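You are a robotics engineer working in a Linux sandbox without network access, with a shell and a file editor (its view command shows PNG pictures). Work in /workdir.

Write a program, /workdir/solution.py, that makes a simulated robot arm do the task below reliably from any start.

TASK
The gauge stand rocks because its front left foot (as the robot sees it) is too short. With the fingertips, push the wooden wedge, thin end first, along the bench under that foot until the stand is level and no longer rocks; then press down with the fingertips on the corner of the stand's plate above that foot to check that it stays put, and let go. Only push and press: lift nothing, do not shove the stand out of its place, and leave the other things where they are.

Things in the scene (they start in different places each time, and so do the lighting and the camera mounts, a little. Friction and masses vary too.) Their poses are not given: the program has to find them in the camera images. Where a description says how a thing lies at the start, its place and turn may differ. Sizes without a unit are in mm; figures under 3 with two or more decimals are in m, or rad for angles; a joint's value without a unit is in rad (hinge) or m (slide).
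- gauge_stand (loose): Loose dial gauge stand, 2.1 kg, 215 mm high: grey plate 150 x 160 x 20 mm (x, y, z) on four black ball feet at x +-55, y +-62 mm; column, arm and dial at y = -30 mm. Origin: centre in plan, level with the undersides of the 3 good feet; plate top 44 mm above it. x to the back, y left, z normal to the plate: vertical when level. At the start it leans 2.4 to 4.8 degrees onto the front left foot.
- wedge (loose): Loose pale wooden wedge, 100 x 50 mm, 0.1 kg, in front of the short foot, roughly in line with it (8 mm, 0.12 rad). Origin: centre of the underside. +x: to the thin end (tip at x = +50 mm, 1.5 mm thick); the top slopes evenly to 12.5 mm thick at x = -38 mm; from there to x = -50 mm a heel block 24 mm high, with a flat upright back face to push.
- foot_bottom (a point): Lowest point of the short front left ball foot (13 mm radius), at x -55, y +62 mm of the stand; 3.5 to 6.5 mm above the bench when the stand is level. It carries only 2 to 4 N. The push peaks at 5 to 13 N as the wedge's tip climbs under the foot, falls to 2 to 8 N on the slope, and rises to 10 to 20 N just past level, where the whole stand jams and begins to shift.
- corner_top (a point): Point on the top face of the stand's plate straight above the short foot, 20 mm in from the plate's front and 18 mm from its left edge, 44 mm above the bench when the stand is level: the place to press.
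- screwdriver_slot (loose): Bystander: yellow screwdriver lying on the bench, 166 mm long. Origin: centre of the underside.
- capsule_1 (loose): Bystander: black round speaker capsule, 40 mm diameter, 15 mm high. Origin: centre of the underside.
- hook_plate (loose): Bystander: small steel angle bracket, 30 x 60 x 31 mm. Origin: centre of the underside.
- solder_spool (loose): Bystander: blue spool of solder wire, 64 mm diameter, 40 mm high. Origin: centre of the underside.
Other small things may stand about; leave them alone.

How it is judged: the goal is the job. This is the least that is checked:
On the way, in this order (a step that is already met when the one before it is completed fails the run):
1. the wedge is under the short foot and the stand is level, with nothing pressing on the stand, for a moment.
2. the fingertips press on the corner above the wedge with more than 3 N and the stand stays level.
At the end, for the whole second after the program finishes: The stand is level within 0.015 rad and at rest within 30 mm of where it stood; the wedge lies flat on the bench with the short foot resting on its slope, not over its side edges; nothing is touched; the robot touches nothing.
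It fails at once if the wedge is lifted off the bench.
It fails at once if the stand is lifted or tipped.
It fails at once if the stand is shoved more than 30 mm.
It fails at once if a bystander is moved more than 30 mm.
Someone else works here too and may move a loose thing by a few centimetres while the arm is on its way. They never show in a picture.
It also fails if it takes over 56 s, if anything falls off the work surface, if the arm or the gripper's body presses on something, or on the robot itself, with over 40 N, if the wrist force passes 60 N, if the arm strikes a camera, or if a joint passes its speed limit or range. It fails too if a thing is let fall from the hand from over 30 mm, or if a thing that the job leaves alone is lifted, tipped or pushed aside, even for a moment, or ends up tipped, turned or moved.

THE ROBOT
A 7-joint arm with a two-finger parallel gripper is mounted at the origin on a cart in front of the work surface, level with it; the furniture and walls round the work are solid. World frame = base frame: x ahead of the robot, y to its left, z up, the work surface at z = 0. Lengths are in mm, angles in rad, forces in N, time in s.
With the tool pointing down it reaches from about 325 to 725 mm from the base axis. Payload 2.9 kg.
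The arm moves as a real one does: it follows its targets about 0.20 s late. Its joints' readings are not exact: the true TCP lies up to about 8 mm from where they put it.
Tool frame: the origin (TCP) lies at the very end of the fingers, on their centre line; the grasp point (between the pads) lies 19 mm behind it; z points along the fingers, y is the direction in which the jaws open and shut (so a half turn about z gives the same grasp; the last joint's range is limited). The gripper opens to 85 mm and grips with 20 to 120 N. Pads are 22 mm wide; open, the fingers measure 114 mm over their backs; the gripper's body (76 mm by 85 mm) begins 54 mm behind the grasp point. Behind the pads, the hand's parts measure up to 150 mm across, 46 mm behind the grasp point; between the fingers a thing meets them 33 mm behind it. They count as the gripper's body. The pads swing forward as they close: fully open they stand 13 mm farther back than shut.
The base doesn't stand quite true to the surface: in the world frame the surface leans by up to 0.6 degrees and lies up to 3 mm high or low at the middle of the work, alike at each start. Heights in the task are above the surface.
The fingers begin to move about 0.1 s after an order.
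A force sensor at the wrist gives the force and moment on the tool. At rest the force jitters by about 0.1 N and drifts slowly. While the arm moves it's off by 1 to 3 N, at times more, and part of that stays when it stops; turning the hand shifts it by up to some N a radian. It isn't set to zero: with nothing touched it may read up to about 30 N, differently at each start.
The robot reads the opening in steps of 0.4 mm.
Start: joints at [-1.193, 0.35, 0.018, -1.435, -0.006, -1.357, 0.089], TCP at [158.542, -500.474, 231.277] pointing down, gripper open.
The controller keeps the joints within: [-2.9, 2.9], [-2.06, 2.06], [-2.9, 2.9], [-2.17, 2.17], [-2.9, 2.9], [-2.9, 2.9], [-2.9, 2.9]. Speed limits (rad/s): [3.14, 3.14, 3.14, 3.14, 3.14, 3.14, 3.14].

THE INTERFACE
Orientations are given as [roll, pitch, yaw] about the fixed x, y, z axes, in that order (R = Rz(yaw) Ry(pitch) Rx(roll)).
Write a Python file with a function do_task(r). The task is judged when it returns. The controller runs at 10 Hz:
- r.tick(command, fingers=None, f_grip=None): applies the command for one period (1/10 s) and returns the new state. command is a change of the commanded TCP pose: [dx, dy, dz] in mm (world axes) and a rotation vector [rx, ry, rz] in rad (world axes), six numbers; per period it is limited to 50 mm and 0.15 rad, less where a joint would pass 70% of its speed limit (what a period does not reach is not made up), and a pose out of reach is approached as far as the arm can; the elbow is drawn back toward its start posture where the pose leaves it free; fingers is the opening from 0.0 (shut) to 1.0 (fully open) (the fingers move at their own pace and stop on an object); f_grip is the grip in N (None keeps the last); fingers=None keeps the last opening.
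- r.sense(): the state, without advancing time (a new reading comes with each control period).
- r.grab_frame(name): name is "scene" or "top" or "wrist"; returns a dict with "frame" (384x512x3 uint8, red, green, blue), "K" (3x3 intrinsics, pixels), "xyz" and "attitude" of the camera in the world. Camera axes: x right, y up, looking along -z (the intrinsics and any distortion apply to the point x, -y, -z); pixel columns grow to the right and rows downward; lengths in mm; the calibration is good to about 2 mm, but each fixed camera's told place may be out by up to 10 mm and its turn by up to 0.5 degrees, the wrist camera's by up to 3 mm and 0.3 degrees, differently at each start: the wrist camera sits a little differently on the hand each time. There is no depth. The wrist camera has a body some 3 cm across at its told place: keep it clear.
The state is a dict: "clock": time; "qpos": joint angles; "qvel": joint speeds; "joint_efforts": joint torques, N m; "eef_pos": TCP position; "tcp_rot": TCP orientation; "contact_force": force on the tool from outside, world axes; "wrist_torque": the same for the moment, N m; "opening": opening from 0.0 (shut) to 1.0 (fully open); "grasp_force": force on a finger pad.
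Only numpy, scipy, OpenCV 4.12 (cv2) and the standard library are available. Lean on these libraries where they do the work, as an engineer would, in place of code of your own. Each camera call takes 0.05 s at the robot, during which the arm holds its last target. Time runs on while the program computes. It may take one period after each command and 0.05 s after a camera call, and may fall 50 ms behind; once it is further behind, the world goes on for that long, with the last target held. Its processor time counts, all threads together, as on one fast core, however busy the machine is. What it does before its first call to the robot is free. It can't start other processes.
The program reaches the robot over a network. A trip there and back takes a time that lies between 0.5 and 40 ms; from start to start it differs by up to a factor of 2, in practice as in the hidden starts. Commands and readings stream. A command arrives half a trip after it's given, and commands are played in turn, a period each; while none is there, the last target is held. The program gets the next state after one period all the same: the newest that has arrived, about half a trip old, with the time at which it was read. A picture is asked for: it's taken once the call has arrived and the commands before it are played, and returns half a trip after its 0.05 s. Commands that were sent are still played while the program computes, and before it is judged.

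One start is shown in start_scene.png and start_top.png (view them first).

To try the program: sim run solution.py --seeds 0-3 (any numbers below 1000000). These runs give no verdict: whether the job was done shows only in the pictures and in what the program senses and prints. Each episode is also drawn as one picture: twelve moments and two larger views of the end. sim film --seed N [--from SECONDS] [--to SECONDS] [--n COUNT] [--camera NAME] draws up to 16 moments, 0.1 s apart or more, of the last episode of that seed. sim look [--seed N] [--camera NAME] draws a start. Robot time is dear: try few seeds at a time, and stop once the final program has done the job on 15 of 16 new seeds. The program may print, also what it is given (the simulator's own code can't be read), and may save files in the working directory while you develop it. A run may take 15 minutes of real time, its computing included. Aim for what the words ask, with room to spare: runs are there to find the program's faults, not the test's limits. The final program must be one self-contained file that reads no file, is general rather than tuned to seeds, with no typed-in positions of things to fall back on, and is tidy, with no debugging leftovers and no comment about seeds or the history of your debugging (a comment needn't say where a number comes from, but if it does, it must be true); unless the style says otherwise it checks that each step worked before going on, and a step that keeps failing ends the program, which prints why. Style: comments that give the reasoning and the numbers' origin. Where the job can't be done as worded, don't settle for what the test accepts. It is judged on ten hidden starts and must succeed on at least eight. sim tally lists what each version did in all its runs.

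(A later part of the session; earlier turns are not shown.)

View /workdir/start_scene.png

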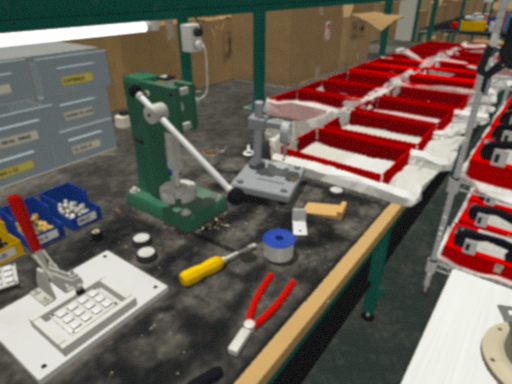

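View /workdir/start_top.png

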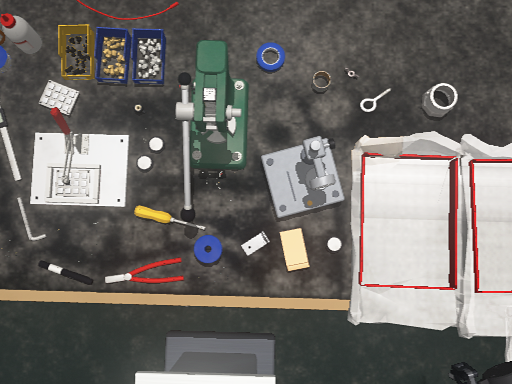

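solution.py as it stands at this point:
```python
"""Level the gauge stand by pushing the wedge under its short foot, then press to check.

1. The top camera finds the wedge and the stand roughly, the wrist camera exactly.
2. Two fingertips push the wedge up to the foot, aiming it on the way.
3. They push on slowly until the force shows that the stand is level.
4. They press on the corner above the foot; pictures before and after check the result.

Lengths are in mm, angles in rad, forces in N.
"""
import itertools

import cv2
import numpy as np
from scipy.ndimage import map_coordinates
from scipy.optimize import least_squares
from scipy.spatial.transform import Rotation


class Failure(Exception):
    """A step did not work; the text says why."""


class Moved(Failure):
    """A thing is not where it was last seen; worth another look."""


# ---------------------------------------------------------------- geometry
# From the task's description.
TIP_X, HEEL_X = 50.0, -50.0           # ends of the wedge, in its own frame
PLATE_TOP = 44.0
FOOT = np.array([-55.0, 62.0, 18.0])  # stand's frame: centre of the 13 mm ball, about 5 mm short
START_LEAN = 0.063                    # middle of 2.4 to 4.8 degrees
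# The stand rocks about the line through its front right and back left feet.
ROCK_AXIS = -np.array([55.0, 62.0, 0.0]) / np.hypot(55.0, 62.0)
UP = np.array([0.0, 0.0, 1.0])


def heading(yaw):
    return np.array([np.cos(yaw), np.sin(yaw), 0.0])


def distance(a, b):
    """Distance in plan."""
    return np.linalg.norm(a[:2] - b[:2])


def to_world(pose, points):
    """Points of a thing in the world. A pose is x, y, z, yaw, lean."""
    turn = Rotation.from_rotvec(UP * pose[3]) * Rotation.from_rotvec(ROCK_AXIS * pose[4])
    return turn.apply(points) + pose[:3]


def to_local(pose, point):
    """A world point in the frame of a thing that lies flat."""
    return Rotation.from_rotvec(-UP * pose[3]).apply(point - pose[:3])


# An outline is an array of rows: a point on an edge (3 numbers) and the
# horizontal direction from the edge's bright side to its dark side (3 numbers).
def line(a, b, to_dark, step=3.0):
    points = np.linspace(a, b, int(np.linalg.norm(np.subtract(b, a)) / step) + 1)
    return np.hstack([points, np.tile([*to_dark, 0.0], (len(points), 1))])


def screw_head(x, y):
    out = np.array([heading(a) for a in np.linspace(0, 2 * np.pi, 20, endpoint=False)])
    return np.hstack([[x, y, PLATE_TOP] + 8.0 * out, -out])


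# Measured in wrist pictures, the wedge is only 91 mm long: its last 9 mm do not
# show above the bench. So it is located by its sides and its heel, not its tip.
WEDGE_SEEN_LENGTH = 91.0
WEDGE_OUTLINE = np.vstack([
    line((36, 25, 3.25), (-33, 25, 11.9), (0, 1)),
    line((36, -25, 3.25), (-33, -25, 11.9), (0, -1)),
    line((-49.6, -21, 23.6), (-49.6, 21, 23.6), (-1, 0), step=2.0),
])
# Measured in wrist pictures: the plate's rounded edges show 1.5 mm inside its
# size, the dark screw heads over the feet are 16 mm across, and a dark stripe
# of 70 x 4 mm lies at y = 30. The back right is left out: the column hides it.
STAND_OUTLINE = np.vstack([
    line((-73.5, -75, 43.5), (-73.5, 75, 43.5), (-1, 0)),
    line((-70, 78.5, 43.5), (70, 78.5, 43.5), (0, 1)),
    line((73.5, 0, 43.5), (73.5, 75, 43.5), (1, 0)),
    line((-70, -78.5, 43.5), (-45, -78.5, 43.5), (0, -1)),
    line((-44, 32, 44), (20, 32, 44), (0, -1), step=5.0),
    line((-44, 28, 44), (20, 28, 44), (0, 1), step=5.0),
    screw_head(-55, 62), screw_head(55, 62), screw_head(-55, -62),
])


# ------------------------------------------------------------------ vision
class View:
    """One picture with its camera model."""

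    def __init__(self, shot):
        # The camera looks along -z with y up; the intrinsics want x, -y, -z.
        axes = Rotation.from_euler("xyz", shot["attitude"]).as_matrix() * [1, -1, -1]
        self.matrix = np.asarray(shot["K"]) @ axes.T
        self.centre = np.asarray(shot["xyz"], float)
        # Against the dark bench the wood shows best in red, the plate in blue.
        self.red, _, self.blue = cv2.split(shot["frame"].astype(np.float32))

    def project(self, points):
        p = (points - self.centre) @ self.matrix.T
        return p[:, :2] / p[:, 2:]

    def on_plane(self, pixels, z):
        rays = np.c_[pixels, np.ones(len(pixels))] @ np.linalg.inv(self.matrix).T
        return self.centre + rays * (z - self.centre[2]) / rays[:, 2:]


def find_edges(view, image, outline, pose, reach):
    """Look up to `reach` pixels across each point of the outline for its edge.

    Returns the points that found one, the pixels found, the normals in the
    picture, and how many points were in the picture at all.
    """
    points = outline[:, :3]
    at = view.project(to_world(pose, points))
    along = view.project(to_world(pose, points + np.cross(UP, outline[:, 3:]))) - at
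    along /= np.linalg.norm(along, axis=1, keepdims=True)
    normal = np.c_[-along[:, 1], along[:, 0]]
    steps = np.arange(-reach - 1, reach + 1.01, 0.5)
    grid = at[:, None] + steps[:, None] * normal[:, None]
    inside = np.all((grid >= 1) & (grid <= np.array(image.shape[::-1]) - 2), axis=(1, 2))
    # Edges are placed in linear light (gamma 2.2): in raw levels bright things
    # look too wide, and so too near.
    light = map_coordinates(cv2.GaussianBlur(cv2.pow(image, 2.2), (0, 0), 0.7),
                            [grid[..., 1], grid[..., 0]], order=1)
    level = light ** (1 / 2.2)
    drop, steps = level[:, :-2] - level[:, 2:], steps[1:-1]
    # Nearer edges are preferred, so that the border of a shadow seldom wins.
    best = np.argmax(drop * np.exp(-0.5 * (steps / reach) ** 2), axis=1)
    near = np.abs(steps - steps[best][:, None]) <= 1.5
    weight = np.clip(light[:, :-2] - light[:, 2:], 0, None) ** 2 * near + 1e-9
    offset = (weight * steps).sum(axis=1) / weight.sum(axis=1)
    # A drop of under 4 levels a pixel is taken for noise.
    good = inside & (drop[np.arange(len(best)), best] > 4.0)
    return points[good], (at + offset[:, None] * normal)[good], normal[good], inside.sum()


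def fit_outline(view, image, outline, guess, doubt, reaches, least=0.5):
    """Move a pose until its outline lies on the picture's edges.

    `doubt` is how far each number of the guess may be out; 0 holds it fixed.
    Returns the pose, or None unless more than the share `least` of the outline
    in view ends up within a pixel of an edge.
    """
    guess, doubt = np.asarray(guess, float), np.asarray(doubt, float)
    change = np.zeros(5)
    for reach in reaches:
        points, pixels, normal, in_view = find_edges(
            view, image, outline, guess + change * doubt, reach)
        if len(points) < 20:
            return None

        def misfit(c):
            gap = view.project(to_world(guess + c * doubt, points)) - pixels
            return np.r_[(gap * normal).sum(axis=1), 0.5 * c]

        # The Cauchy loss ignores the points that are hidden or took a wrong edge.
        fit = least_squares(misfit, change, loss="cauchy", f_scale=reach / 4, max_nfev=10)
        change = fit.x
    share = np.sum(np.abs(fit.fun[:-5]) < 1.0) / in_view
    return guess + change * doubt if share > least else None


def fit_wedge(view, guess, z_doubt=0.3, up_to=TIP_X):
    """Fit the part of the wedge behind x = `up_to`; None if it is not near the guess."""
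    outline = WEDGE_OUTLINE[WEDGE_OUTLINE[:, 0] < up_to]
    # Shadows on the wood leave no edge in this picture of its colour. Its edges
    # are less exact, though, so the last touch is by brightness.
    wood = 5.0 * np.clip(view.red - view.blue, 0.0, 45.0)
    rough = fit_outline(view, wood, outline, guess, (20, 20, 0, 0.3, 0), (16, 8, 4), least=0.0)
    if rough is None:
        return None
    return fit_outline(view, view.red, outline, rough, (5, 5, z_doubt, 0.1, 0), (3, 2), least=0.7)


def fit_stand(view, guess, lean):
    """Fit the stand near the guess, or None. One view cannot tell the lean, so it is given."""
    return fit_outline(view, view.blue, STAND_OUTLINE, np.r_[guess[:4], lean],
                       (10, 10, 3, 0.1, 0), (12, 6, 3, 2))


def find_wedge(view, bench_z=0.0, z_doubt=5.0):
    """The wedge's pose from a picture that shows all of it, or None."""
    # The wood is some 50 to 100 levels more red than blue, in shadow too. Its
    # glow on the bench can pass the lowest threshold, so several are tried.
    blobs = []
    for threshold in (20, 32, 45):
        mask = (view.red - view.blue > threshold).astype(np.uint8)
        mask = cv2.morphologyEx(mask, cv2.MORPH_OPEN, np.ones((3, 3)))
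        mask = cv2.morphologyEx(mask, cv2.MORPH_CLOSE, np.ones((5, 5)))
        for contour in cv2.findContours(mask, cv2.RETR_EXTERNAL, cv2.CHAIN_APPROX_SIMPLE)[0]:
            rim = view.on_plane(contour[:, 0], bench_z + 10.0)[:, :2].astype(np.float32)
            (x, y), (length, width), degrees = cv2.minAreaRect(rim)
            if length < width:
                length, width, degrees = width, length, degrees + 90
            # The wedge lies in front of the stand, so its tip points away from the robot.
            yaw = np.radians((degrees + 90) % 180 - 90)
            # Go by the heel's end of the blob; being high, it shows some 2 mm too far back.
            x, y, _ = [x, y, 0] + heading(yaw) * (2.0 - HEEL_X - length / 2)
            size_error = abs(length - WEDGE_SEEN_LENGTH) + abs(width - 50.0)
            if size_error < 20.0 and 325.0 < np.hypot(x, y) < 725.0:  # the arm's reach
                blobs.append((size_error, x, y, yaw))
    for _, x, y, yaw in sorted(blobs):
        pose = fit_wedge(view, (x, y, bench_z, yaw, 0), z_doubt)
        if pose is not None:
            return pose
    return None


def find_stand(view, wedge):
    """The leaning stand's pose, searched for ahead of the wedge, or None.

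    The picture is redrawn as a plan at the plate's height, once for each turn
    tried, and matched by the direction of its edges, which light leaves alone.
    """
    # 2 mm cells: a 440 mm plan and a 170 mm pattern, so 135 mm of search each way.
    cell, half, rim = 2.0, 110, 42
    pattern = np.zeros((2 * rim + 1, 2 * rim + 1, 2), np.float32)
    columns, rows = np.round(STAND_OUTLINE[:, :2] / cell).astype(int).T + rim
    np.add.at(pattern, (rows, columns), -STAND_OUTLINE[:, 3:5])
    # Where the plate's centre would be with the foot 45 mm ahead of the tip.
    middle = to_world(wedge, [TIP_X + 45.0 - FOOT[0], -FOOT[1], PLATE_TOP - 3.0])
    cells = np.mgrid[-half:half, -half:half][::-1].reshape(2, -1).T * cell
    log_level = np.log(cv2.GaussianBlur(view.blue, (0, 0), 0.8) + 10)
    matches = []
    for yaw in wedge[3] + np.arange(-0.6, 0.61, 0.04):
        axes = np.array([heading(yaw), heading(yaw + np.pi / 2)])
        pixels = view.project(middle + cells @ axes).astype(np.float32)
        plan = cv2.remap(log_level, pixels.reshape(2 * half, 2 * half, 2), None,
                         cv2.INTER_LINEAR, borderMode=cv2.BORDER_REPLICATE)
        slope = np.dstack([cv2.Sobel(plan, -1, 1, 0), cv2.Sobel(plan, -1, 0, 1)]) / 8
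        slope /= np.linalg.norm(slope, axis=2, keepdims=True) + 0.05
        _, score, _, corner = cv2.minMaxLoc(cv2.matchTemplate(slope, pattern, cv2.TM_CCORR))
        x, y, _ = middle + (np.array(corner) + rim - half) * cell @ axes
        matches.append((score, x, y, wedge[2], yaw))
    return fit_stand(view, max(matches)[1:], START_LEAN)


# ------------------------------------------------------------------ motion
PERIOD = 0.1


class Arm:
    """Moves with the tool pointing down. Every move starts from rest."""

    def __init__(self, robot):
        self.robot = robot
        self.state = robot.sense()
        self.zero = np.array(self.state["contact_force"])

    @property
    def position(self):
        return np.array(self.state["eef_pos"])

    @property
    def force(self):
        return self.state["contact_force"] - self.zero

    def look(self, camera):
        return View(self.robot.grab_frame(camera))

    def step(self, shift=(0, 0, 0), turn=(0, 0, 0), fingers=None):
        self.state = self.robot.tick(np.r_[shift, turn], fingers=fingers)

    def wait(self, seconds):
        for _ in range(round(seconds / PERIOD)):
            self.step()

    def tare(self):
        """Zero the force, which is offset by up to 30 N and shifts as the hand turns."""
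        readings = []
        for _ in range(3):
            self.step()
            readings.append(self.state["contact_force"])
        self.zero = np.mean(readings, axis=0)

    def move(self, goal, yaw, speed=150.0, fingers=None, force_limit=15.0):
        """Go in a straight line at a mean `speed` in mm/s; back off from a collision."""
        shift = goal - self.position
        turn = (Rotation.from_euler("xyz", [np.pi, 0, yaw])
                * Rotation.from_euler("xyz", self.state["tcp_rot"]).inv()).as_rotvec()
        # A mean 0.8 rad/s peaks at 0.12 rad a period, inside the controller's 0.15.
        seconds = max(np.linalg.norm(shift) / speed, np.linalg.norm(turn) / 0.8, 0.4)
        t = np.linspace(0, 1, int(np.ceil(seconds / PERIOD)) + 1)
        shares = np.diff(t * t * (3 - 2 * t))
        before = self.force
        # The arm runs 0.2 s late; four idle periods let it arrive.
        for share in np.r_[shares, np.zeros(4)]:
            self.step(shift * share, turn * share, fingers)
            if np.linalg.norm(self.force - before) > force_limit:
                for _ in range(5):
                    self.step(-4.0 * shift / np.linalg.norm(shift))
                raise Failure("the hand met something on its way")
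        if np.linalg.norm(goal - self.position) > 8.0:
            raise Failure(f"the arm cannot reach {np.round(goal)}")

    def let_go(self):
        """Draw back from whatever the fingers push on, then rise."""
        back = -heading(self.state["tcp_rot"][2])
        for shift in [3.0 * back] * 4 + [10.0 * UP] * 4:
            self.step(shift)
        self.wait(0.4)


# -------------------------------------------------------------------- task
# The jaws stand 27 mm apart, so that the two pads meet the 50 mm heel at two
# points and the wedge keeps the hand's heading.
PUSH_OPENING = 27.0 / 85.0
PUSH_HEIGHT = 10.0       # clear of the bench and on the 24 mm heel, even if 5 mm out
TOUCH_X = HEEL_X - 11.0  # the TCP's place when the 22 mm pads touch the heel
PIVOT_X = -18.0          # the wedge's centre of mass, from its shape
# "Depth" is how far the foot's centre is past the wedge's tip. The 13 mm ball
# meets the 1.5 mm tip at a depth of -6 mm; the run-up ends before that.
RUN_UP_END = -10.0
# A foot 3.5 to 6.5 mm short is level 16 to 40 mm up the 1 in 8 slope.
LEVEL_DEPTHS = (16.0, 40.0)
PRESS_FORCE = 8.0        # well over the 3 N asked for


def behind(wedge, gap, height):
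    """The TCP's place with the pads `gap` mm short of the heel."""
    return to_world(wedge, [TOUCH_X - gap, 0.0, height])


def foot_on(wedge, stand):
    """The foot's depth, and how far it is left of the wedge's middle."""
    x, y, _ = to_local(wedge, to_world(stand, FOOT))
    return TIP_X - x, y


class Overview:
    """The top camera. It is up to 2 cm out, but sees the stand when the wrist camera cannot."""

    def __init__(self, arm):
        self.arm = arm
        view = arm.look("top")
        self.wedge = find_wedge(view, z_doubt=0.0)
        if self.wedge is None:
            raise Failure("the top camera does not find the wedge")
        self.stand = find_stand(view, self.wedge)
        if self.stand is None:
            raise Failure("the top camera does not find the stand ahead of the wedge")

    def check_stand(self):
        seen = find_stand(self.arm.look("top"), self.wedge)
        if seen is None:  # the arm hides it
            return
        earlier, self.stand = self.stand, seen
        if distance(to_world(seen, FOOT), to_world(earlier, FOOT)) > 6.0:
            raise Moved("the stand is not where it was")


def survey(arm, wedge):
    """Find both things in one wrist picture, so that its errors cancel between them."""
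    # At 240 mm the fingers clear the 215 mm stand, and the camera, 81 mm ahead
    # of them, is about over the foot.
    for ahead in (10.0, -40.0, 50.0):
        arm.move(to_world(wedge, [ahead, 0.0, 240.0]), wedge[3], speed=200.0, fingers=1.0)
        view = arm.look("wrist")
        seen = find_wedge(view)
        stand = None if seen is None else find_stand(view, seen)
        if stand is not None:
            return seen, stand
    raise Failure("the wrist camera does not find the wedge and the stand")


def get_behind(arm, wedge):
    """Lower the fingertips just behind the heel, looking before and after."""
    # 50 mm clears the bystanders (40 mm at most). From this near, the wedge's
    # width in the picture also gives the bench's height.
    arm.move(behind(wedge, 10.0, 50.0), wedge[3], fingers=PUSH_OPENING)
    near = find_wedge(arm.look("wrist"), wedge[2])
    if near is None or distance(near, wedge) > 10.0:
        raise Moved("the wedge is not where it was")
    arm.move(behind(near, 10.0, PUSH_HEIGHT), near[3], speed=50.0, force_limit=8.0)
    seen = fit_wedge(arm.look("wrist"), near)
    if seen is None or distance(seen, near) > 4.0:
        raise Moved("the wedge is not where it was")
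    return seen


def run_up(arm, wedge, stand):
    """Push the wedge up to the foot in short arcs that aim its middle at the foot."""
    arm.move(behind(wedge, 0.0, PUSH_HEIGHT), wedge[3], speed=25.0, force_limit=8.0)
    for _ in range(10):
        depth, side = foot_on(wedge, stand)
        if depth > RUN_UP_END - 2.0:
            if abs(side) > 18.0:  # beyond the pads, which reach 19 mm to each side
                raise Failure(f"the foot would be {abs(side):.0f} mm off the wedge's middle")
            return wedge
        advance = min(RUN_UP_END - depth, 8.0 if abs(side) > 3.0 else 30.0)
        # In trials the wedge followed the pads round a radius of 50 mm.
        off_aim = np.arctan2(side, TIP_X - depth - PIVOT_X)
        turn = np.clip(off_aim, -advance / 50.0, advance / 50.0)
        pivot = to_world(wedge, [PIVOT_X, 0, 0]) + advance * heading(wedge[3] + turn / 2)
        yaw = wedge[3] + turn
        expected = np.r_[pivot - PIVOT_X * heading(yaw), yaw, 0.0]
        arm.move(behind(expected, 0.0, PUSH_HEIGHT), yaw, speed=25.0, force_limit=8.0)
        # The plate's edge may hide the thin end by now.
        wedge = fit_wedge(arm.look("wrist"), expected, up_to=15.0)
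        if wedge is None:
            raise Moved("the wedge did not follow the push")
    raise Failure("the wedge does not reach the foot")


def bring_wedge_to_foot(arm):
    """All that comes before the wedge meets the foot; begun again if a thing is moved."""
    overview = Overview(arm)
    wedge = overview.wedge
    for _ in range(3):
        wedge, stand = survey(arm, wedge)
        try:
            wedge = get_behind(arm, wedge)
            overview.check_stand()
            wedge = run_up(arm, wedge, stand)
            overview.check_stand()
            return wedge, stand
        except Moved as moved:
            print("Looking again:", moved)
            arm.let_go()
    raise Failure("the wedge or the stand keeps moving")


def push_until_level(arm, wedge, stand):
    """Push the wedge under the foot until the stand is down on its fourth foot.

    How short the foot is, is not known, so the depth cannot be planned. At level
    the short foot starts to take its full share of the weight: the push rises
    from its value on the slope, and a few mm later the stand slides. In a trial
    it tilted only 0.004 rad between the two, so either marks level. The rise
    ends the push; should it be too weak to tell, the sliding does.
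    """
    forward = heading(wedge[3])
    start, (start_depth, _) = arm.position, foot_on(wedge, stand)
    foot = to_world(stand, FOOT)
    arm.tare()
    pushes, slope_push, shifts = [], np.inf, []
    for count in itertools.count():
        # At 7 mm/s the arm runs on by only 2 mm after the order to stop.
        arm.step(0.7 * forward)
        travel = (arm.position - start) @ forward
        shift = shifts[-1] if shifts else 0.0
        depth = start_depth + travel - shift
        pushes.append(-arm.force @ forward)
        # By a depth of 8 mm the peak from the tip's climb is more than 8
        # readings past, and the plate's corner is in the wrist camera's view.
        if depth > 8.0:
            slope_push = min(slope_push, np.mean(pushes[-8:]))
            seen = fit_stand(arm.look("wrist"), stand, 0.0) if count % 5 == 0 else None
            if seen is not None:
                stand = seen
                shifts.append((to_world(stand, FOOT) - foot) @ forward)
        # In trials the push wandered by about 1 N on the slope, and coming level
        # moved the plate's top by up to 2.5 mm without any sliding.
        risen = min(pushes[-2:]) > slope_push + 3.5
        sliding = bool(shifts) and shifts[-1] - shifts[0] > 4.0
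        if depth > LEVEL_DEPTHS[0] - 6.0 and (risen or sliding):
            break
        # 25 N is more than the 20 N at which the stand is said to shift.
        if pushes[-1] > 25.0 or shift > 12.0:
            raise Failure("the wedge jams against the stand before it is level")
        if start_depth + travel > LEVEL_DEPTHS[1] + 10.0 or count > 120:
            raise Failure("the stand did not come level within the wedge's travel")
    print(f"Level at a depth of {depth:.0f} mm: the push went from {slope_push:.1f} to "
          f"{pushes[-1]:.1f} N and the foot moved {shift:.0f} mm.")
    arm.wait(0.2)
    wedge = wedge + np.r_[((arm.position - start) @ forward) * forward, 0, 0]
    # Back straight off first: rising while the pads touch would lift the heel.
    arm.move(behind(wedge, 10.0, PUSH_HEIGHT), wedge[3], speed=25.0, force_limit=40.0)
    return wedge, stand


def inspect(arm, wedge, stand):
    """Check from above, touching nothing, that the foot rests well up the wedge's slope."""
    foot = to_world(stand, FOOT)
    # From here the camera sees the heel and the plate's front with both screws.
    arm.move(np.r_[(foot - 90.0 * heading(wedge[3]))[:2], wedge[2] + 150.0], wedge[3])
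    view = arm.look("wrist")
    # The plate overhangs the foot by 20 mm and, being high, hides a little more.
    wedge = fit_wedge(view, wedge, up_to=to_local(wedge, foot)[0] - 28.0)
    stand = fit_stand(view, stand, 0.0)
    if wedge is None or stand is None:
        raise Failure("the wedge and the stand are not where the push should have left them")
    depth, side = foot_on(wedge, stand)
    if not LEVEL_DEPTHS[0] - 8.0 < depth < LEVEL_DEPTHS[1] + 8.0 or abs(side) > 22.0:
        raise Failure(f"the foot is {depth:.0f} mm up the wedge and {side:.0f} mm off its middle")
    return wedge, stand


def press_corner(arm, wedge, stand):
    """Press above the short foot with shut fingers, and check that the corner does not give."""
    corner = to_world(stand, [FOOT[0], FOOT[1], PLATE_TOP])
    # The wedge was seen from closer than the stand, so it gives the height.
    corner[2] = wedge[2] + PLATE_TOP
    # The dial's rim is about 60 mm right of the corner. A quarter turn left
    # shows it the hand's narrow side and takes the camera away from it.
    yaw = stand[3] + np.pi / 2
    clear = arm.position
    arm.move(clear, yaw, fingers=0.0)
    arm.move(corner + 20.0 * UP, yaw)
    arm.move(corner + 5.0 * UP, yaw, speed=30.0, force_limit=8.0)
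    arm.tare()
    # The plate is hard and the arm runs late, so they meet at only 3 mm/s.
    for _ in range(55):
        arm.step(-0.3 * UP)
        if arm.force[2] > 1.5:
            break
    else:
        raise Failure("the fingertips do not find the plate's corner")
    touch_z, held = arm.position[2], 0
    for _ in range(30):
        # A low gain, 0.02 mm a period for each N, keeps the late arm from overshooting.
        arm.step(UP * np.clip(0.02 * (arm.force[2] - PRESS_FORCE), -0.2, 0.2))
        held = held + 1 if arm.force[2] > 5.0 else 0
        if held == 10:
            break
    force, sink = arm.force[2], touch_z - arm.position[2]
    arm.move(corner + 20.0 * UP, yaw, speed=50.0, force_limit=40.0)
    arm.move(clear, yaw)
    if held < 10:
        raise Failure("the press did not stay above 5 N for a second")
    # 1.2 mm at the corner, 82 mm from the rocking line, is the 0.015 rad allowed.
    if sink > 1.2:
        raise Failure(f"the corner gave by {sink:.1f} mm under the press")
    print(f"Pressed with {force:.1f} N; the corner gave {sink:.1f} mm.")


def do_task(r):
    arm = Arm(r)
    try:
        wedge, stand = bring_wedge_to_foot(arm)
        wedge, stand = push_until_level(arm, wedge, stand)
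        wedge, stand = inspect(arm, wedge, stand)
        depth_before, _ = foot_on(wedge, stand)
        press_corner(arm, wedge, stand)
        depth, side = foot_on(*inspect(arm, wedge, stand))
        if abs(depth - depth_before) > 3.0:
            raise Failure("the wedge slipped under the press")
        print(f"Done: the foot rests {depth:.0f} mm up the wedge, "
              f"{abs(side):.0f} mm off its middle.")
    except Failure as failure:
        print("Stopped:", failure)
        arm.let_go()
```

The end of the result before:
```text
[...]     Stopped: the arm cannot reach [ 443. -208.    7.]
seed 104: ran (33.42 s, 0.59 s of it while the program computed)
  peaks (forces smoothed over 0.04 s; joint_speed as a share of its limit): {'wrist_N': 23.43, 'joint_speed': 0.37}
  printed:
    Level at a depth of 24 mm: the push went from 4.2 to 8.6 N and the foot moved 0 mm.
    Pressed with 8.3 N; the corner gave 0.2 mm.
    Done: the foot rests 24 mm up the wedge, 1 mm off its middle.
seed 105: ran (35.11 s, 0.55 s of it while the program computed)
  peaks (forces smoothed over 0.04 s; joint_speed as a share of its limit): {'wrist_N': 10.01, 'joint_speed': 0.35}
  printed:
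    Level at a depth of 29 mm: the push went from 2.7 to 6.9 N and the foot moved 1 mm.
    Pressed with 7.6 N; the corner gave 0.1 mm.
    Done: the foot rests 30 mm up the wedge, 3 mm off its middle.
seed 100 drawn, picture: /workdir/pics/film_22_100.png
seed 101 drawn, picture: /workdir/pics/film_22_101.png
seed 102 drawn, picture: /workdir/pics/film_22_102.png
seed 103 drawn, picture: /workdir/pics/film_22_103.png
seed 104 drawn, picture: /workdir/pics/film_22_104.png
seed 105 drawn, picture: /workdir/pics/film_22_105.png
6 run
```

```bash
cd /workdir; cat > tail2.py <<'E'

np.set_printoptions(precision=1,suppress=True,linewidth=170,legacy='1.25')
_mv=Arm.move
def _m(self,goal,yaw,**k):
    p=self.position
    try:_mv(self,goal,yaw,**k)
    except Failure as e:print('   !',e)
    print('%.1f'%self.state['clock'],'move',goal-p,'err',self.position-goal,'F',self.force,'qv %.3f'%np.abs(self.state['qvel']).max())
Arm.move=_m
def press_corner(*a): raise Failure('enough')
E
cat solution.py tail2.py > dev.py; sim run dev.py --seeds 102-103
```

```text
seed 102: ran (22.58 s, 0.58 s of it while the program computed)
  peaks (forces smoothed over 0.04 s; joint_speed as a share of its limit): {'wrist_N': 17.6, 'joint_speed': 0.17}
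  printed:
       ! the arm cannot reach [ 513. -142.  240.]
    3.2 move [355.5 356.8  14.1] err [-0.6 -5.8  5.6] F [-0.2 -0.2  0.6] qv 0.161
    5.3 move [ -91.4  -12.8 -197.7] err [1.8 4.1 0.3] F [ 0.1 -0.1  0.7] qv 0.055
    6.7 move [ -3.8  -3.6 -43.5] err [-1.  -0.3 -0.5] F [-0.1 -0.2  0.8] qv 0.031
    7.8 move [10.8  1.3  0.4] err [ 0.3 -0.2 -0. ] F [-0.3 -0.4  0.4] qv 0.021
    8.6 move [7.6 6.5 0. ] err [0.1 0.  0.1] F [-0.5 -0.   0.4] qv 0.020
    9.5 move [ 9.8  0.8 -0.2] err [-0.1 -0.1  0. ] F [-1.  -0.1  1.3] qv 0.006
    10.5 move [13.6 -0.9 -0. ] err [ 0.2  0.3 -0.1] F [-0.5 -0.2  0.5] qv 0.016
    Level at a depth of 31 mm: the push went from 3.8 to 7.8 N and the foot moved 0 mm.
    18.6 move [-8.3  1.   0.9] err [4.3 0.7 0.8] F [ 0.2 -0.3  0.4] qv 0.016
    20.0 move [ -5.3  -1.4 139.2] err [-2.  -0.8 -0.6] F [ 0.4 -0.3  0.1] qv 0.012
    Stopped: enough
seed 103: ran (21.55 s, 0.64 s of it while the program computed)
  peaks (forces smoothed over 0.04 s; joint_speed as a share of its limit): {'wrist_N': 10.27, 'joint_speed': 0.17}
  printed:
    2.8 move [303.1 316.2  14.1] err [ 0.1 -3.7  5.6] F [-0.6  0.4  0.9] qv 0.124
    5.0 move [ -84.   -44.9 -199.4] err [0.1 0.4 0.2] F [-0.6  0.4  0.5] qv 0.053
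    6.2 move [ -0.1   0.3 -39.7] err [ 0.1  1.4 -0.4] F [-0.7  0.5  0.9] qv 0.030
    7.3 move [9.4 1.4 0.4] err [ 0.7  0.4 -0. ] F [-0.6  0.7  0.6] qv 0.021
    8.1 move [ 8.  -0.8  0. ] err [-0.6 -1.  -0. ] F [-1.6  0.3  1.1] qv 0.026
    9.7 move [27.1 10.8  0. ] err [0.2 0.4 0.1] F [-1.2  0.7  0.2] qv 0.013
    10.6 move [ 3.1  2.1 -0.2] err [ 0.  -0.1  0. ] F [-1.6  0.4  1. ] qv 0.010
    Level at a depth of 19 mm: the push went from 2.7 to 6.7 N and the foot moved 0 mm.
       ! the arm cannot reach [ 443. -208.    7.]
    17.6 move [-10.7  -2.4  -0. ] err [ 7.4  8.1 -0.4] F [ 0.8  0.3 -0.5] qv 0.016
    19.0 move [  4.   -4.5 140.4] err [-3.3 -4.6 -0.3] F [ 0.6  0.7 -0.9] qv 0.011
    Stopped: enough
seed 102 drawn, picture: /workdir/pics/film_24_102.png
seed 103 drawn, picture: /workdir/pics/film_24_103.png
2 run
```

```bash
cd /workdir; python3 - <<'E'
s=open('solution.py').read()
s=s.replace('''        if np.linalg.norm(goal - self.position) > 8.0:
''','''        # The arm is soft: just after a load is taken off, it can be 11 mm out.
        if np.linalg.norm(goal - self.position) > 20.0:
''')
s=s.replace('''    # Back straight off first: rising while the pads touch would lift the heel.
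    arm.move(behind(wedge, 10.0, PUSH_HEIGHT), wedge[3], speed=25.0, force_limit=40.0)
''','''    # Back straight off first: rising while the pads touch would lift the heel.
    # Up to half of the 20 mm only takes the strain out of the arm.
    arm.move(behind(wedge, 20.0, PUSH_HEIGHT), wedge[3], speed=30.0, force_limit=40.0)
''')
s=s.replace('''        view = arm.look("wrist")
        seen = find_wedge(view)
''','''        arm.wait(0.3)  # a long, fast move takes longer to die down
        view = arm.look("wrist")
        seen = find_wedge(view)
''')
s=s.replace("[3.0 * back] * 4 + [10.0 * UP] * 4","[4.0 * back] * 5 + [10.0 * UP] * 4")
s=s.replace("# At 7 mm/s the arm runs on by only 2 mm after the order to stop.","# At 7 mm/s the arm's lag of 0.2 s costs under 2 mm.")
open('solution.py','w').write(s)
E
sim run solution.py --seeds 200-207 | grep -v drawn
```

```text
seed 200: ran (34.39 s, 0.58 s of it while the program computed)
  peaks (forces smoothed over 0.04 s; joint_speed as a share of its limit): {'wrist_N': 16.54, 'joint_speed': 0.35}
  printed:
    Level at a depth of 30 mm: the push went from 3.9 to 9.2 N and the foot moved 1 mm.
    Pressed with 7.2 N; the corner gave 0.1 mm.
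    Done: the foot rests 30 mm up the wedge, 0 mm off its middle.
seed 201: ran (33.68 s, 0.62 s of it while the program computed)
  peaks (forces smoothed over 0.04 s; joint_speed as a share of its limit): {'wrist_N': 10.45, 'joint_speed': 0.35}
  printed:
    Level at a depth of 31 mm: the push went from 3.2 to 7.5 N and the foot moved 0 mm.
    Pressed with 7.9 N; the corner gave 0.1 mm.
    Done: the foot rests 31 mm up the wedge, 0 mm off its middle.
seed 202: ran (35.7 s, 0.59 s of it while the program computed)
  peaks (forces smoothed over 0.04 s; joint_speed as a share of its limit): {'wrist_N': 16.42, 'joint_speed': 0.36}
  printed:
    Level at a depth of 35 mm: the push went from 4.8 to 8.8 N and the foot moved 1 mm.
    Pressed with 7.6 N; the corner gave 0.1 mm.
    Done: the foot rests 35 mm up the wedge, 0 mm off its middle.
seed 203: ran (32.27 s, 0.57 s of it while the program computed)
  peaks (forces smoothed over 0.04 s; joint_speed as a share of its limit): {'wrist_N': 13.82, 'joint_speed': 0.36}
  printed:
    Level at a depth of 23 mm: the push went from 3.2 to 8.3 N and the foot moved -0 mm.
    Pressed with 7.5 N; the corner gave 0.1 mm.
    Done: the foot rests 23 mm up the wedge, 1 mm off its middle.
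seed 204: ran (32.0 s, 0.57 s of it while the program computed)
  peaks (forces smoothed over 0.04 s; joint_speed as a share of its limit): {'wrist_N': 13.27, 'joint_speed': 0.35}
  printed:
    Level at a depth of 24 mm: the push went from 3.9 to 8.9 N and the foot moved 1 mm.
    Pressed with 7.9 N; the corner gave 0.2 mm.
    Done: the foot rests 24 mm up the wedge, 3 mm off its middle.
seed 205: ran (32.34 s, 0.6 s of it while the program computed)
  peaks (forces smoothed over 0.04 s; joint_speed as a share of its limit): {'wrist_N': 15.5, 'joint_speed': 0.35}
  printed:
    Level at a depth of 14 mm: the push went from 4.4 to 8.6 N and the foot moved 0 mm.
    Pressed with 7.2 N; the corner gave 0.2 mm.
    Done: the foot rests 14 mm up the wedge, 4 mm off its middle.
seed 206: ran (34.5 s, 0.57 s of it while the program computed)
  peaks (forces smoothed over 0.04 s; joint_speed as a share of its limit): {'wrist_N': 15.43, 'joint_speed': 0.36}
  printed:
    Level at a depth of 34 mm: the push went from 3.3 to 6.9 N and the foot moved 1 mm.
    Pressed with 7.4 N; the corner gave 0.1 mm.
    Done: the foot rests 34 mm up the wedge, 2 mm off its middle.
seed 207: ran (34.73 s, 0.58 s of it while the program computed)
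  peaks (forces smoothed over 0.04 s; joint_speed as a share of its limit): {'wrist_N': 13.6, 'joint_speed': 0.37}
  printed:
    Level at a depth of 35 mm: the push went from 2.9 to 7.4 N and the foot moved 1 mm.
    Pressed with 7.4 N; the corner gave 0.2 mm.
    Done: the foot rests 35 mm up the wedge, 2 mm off its middle.
8 run
```

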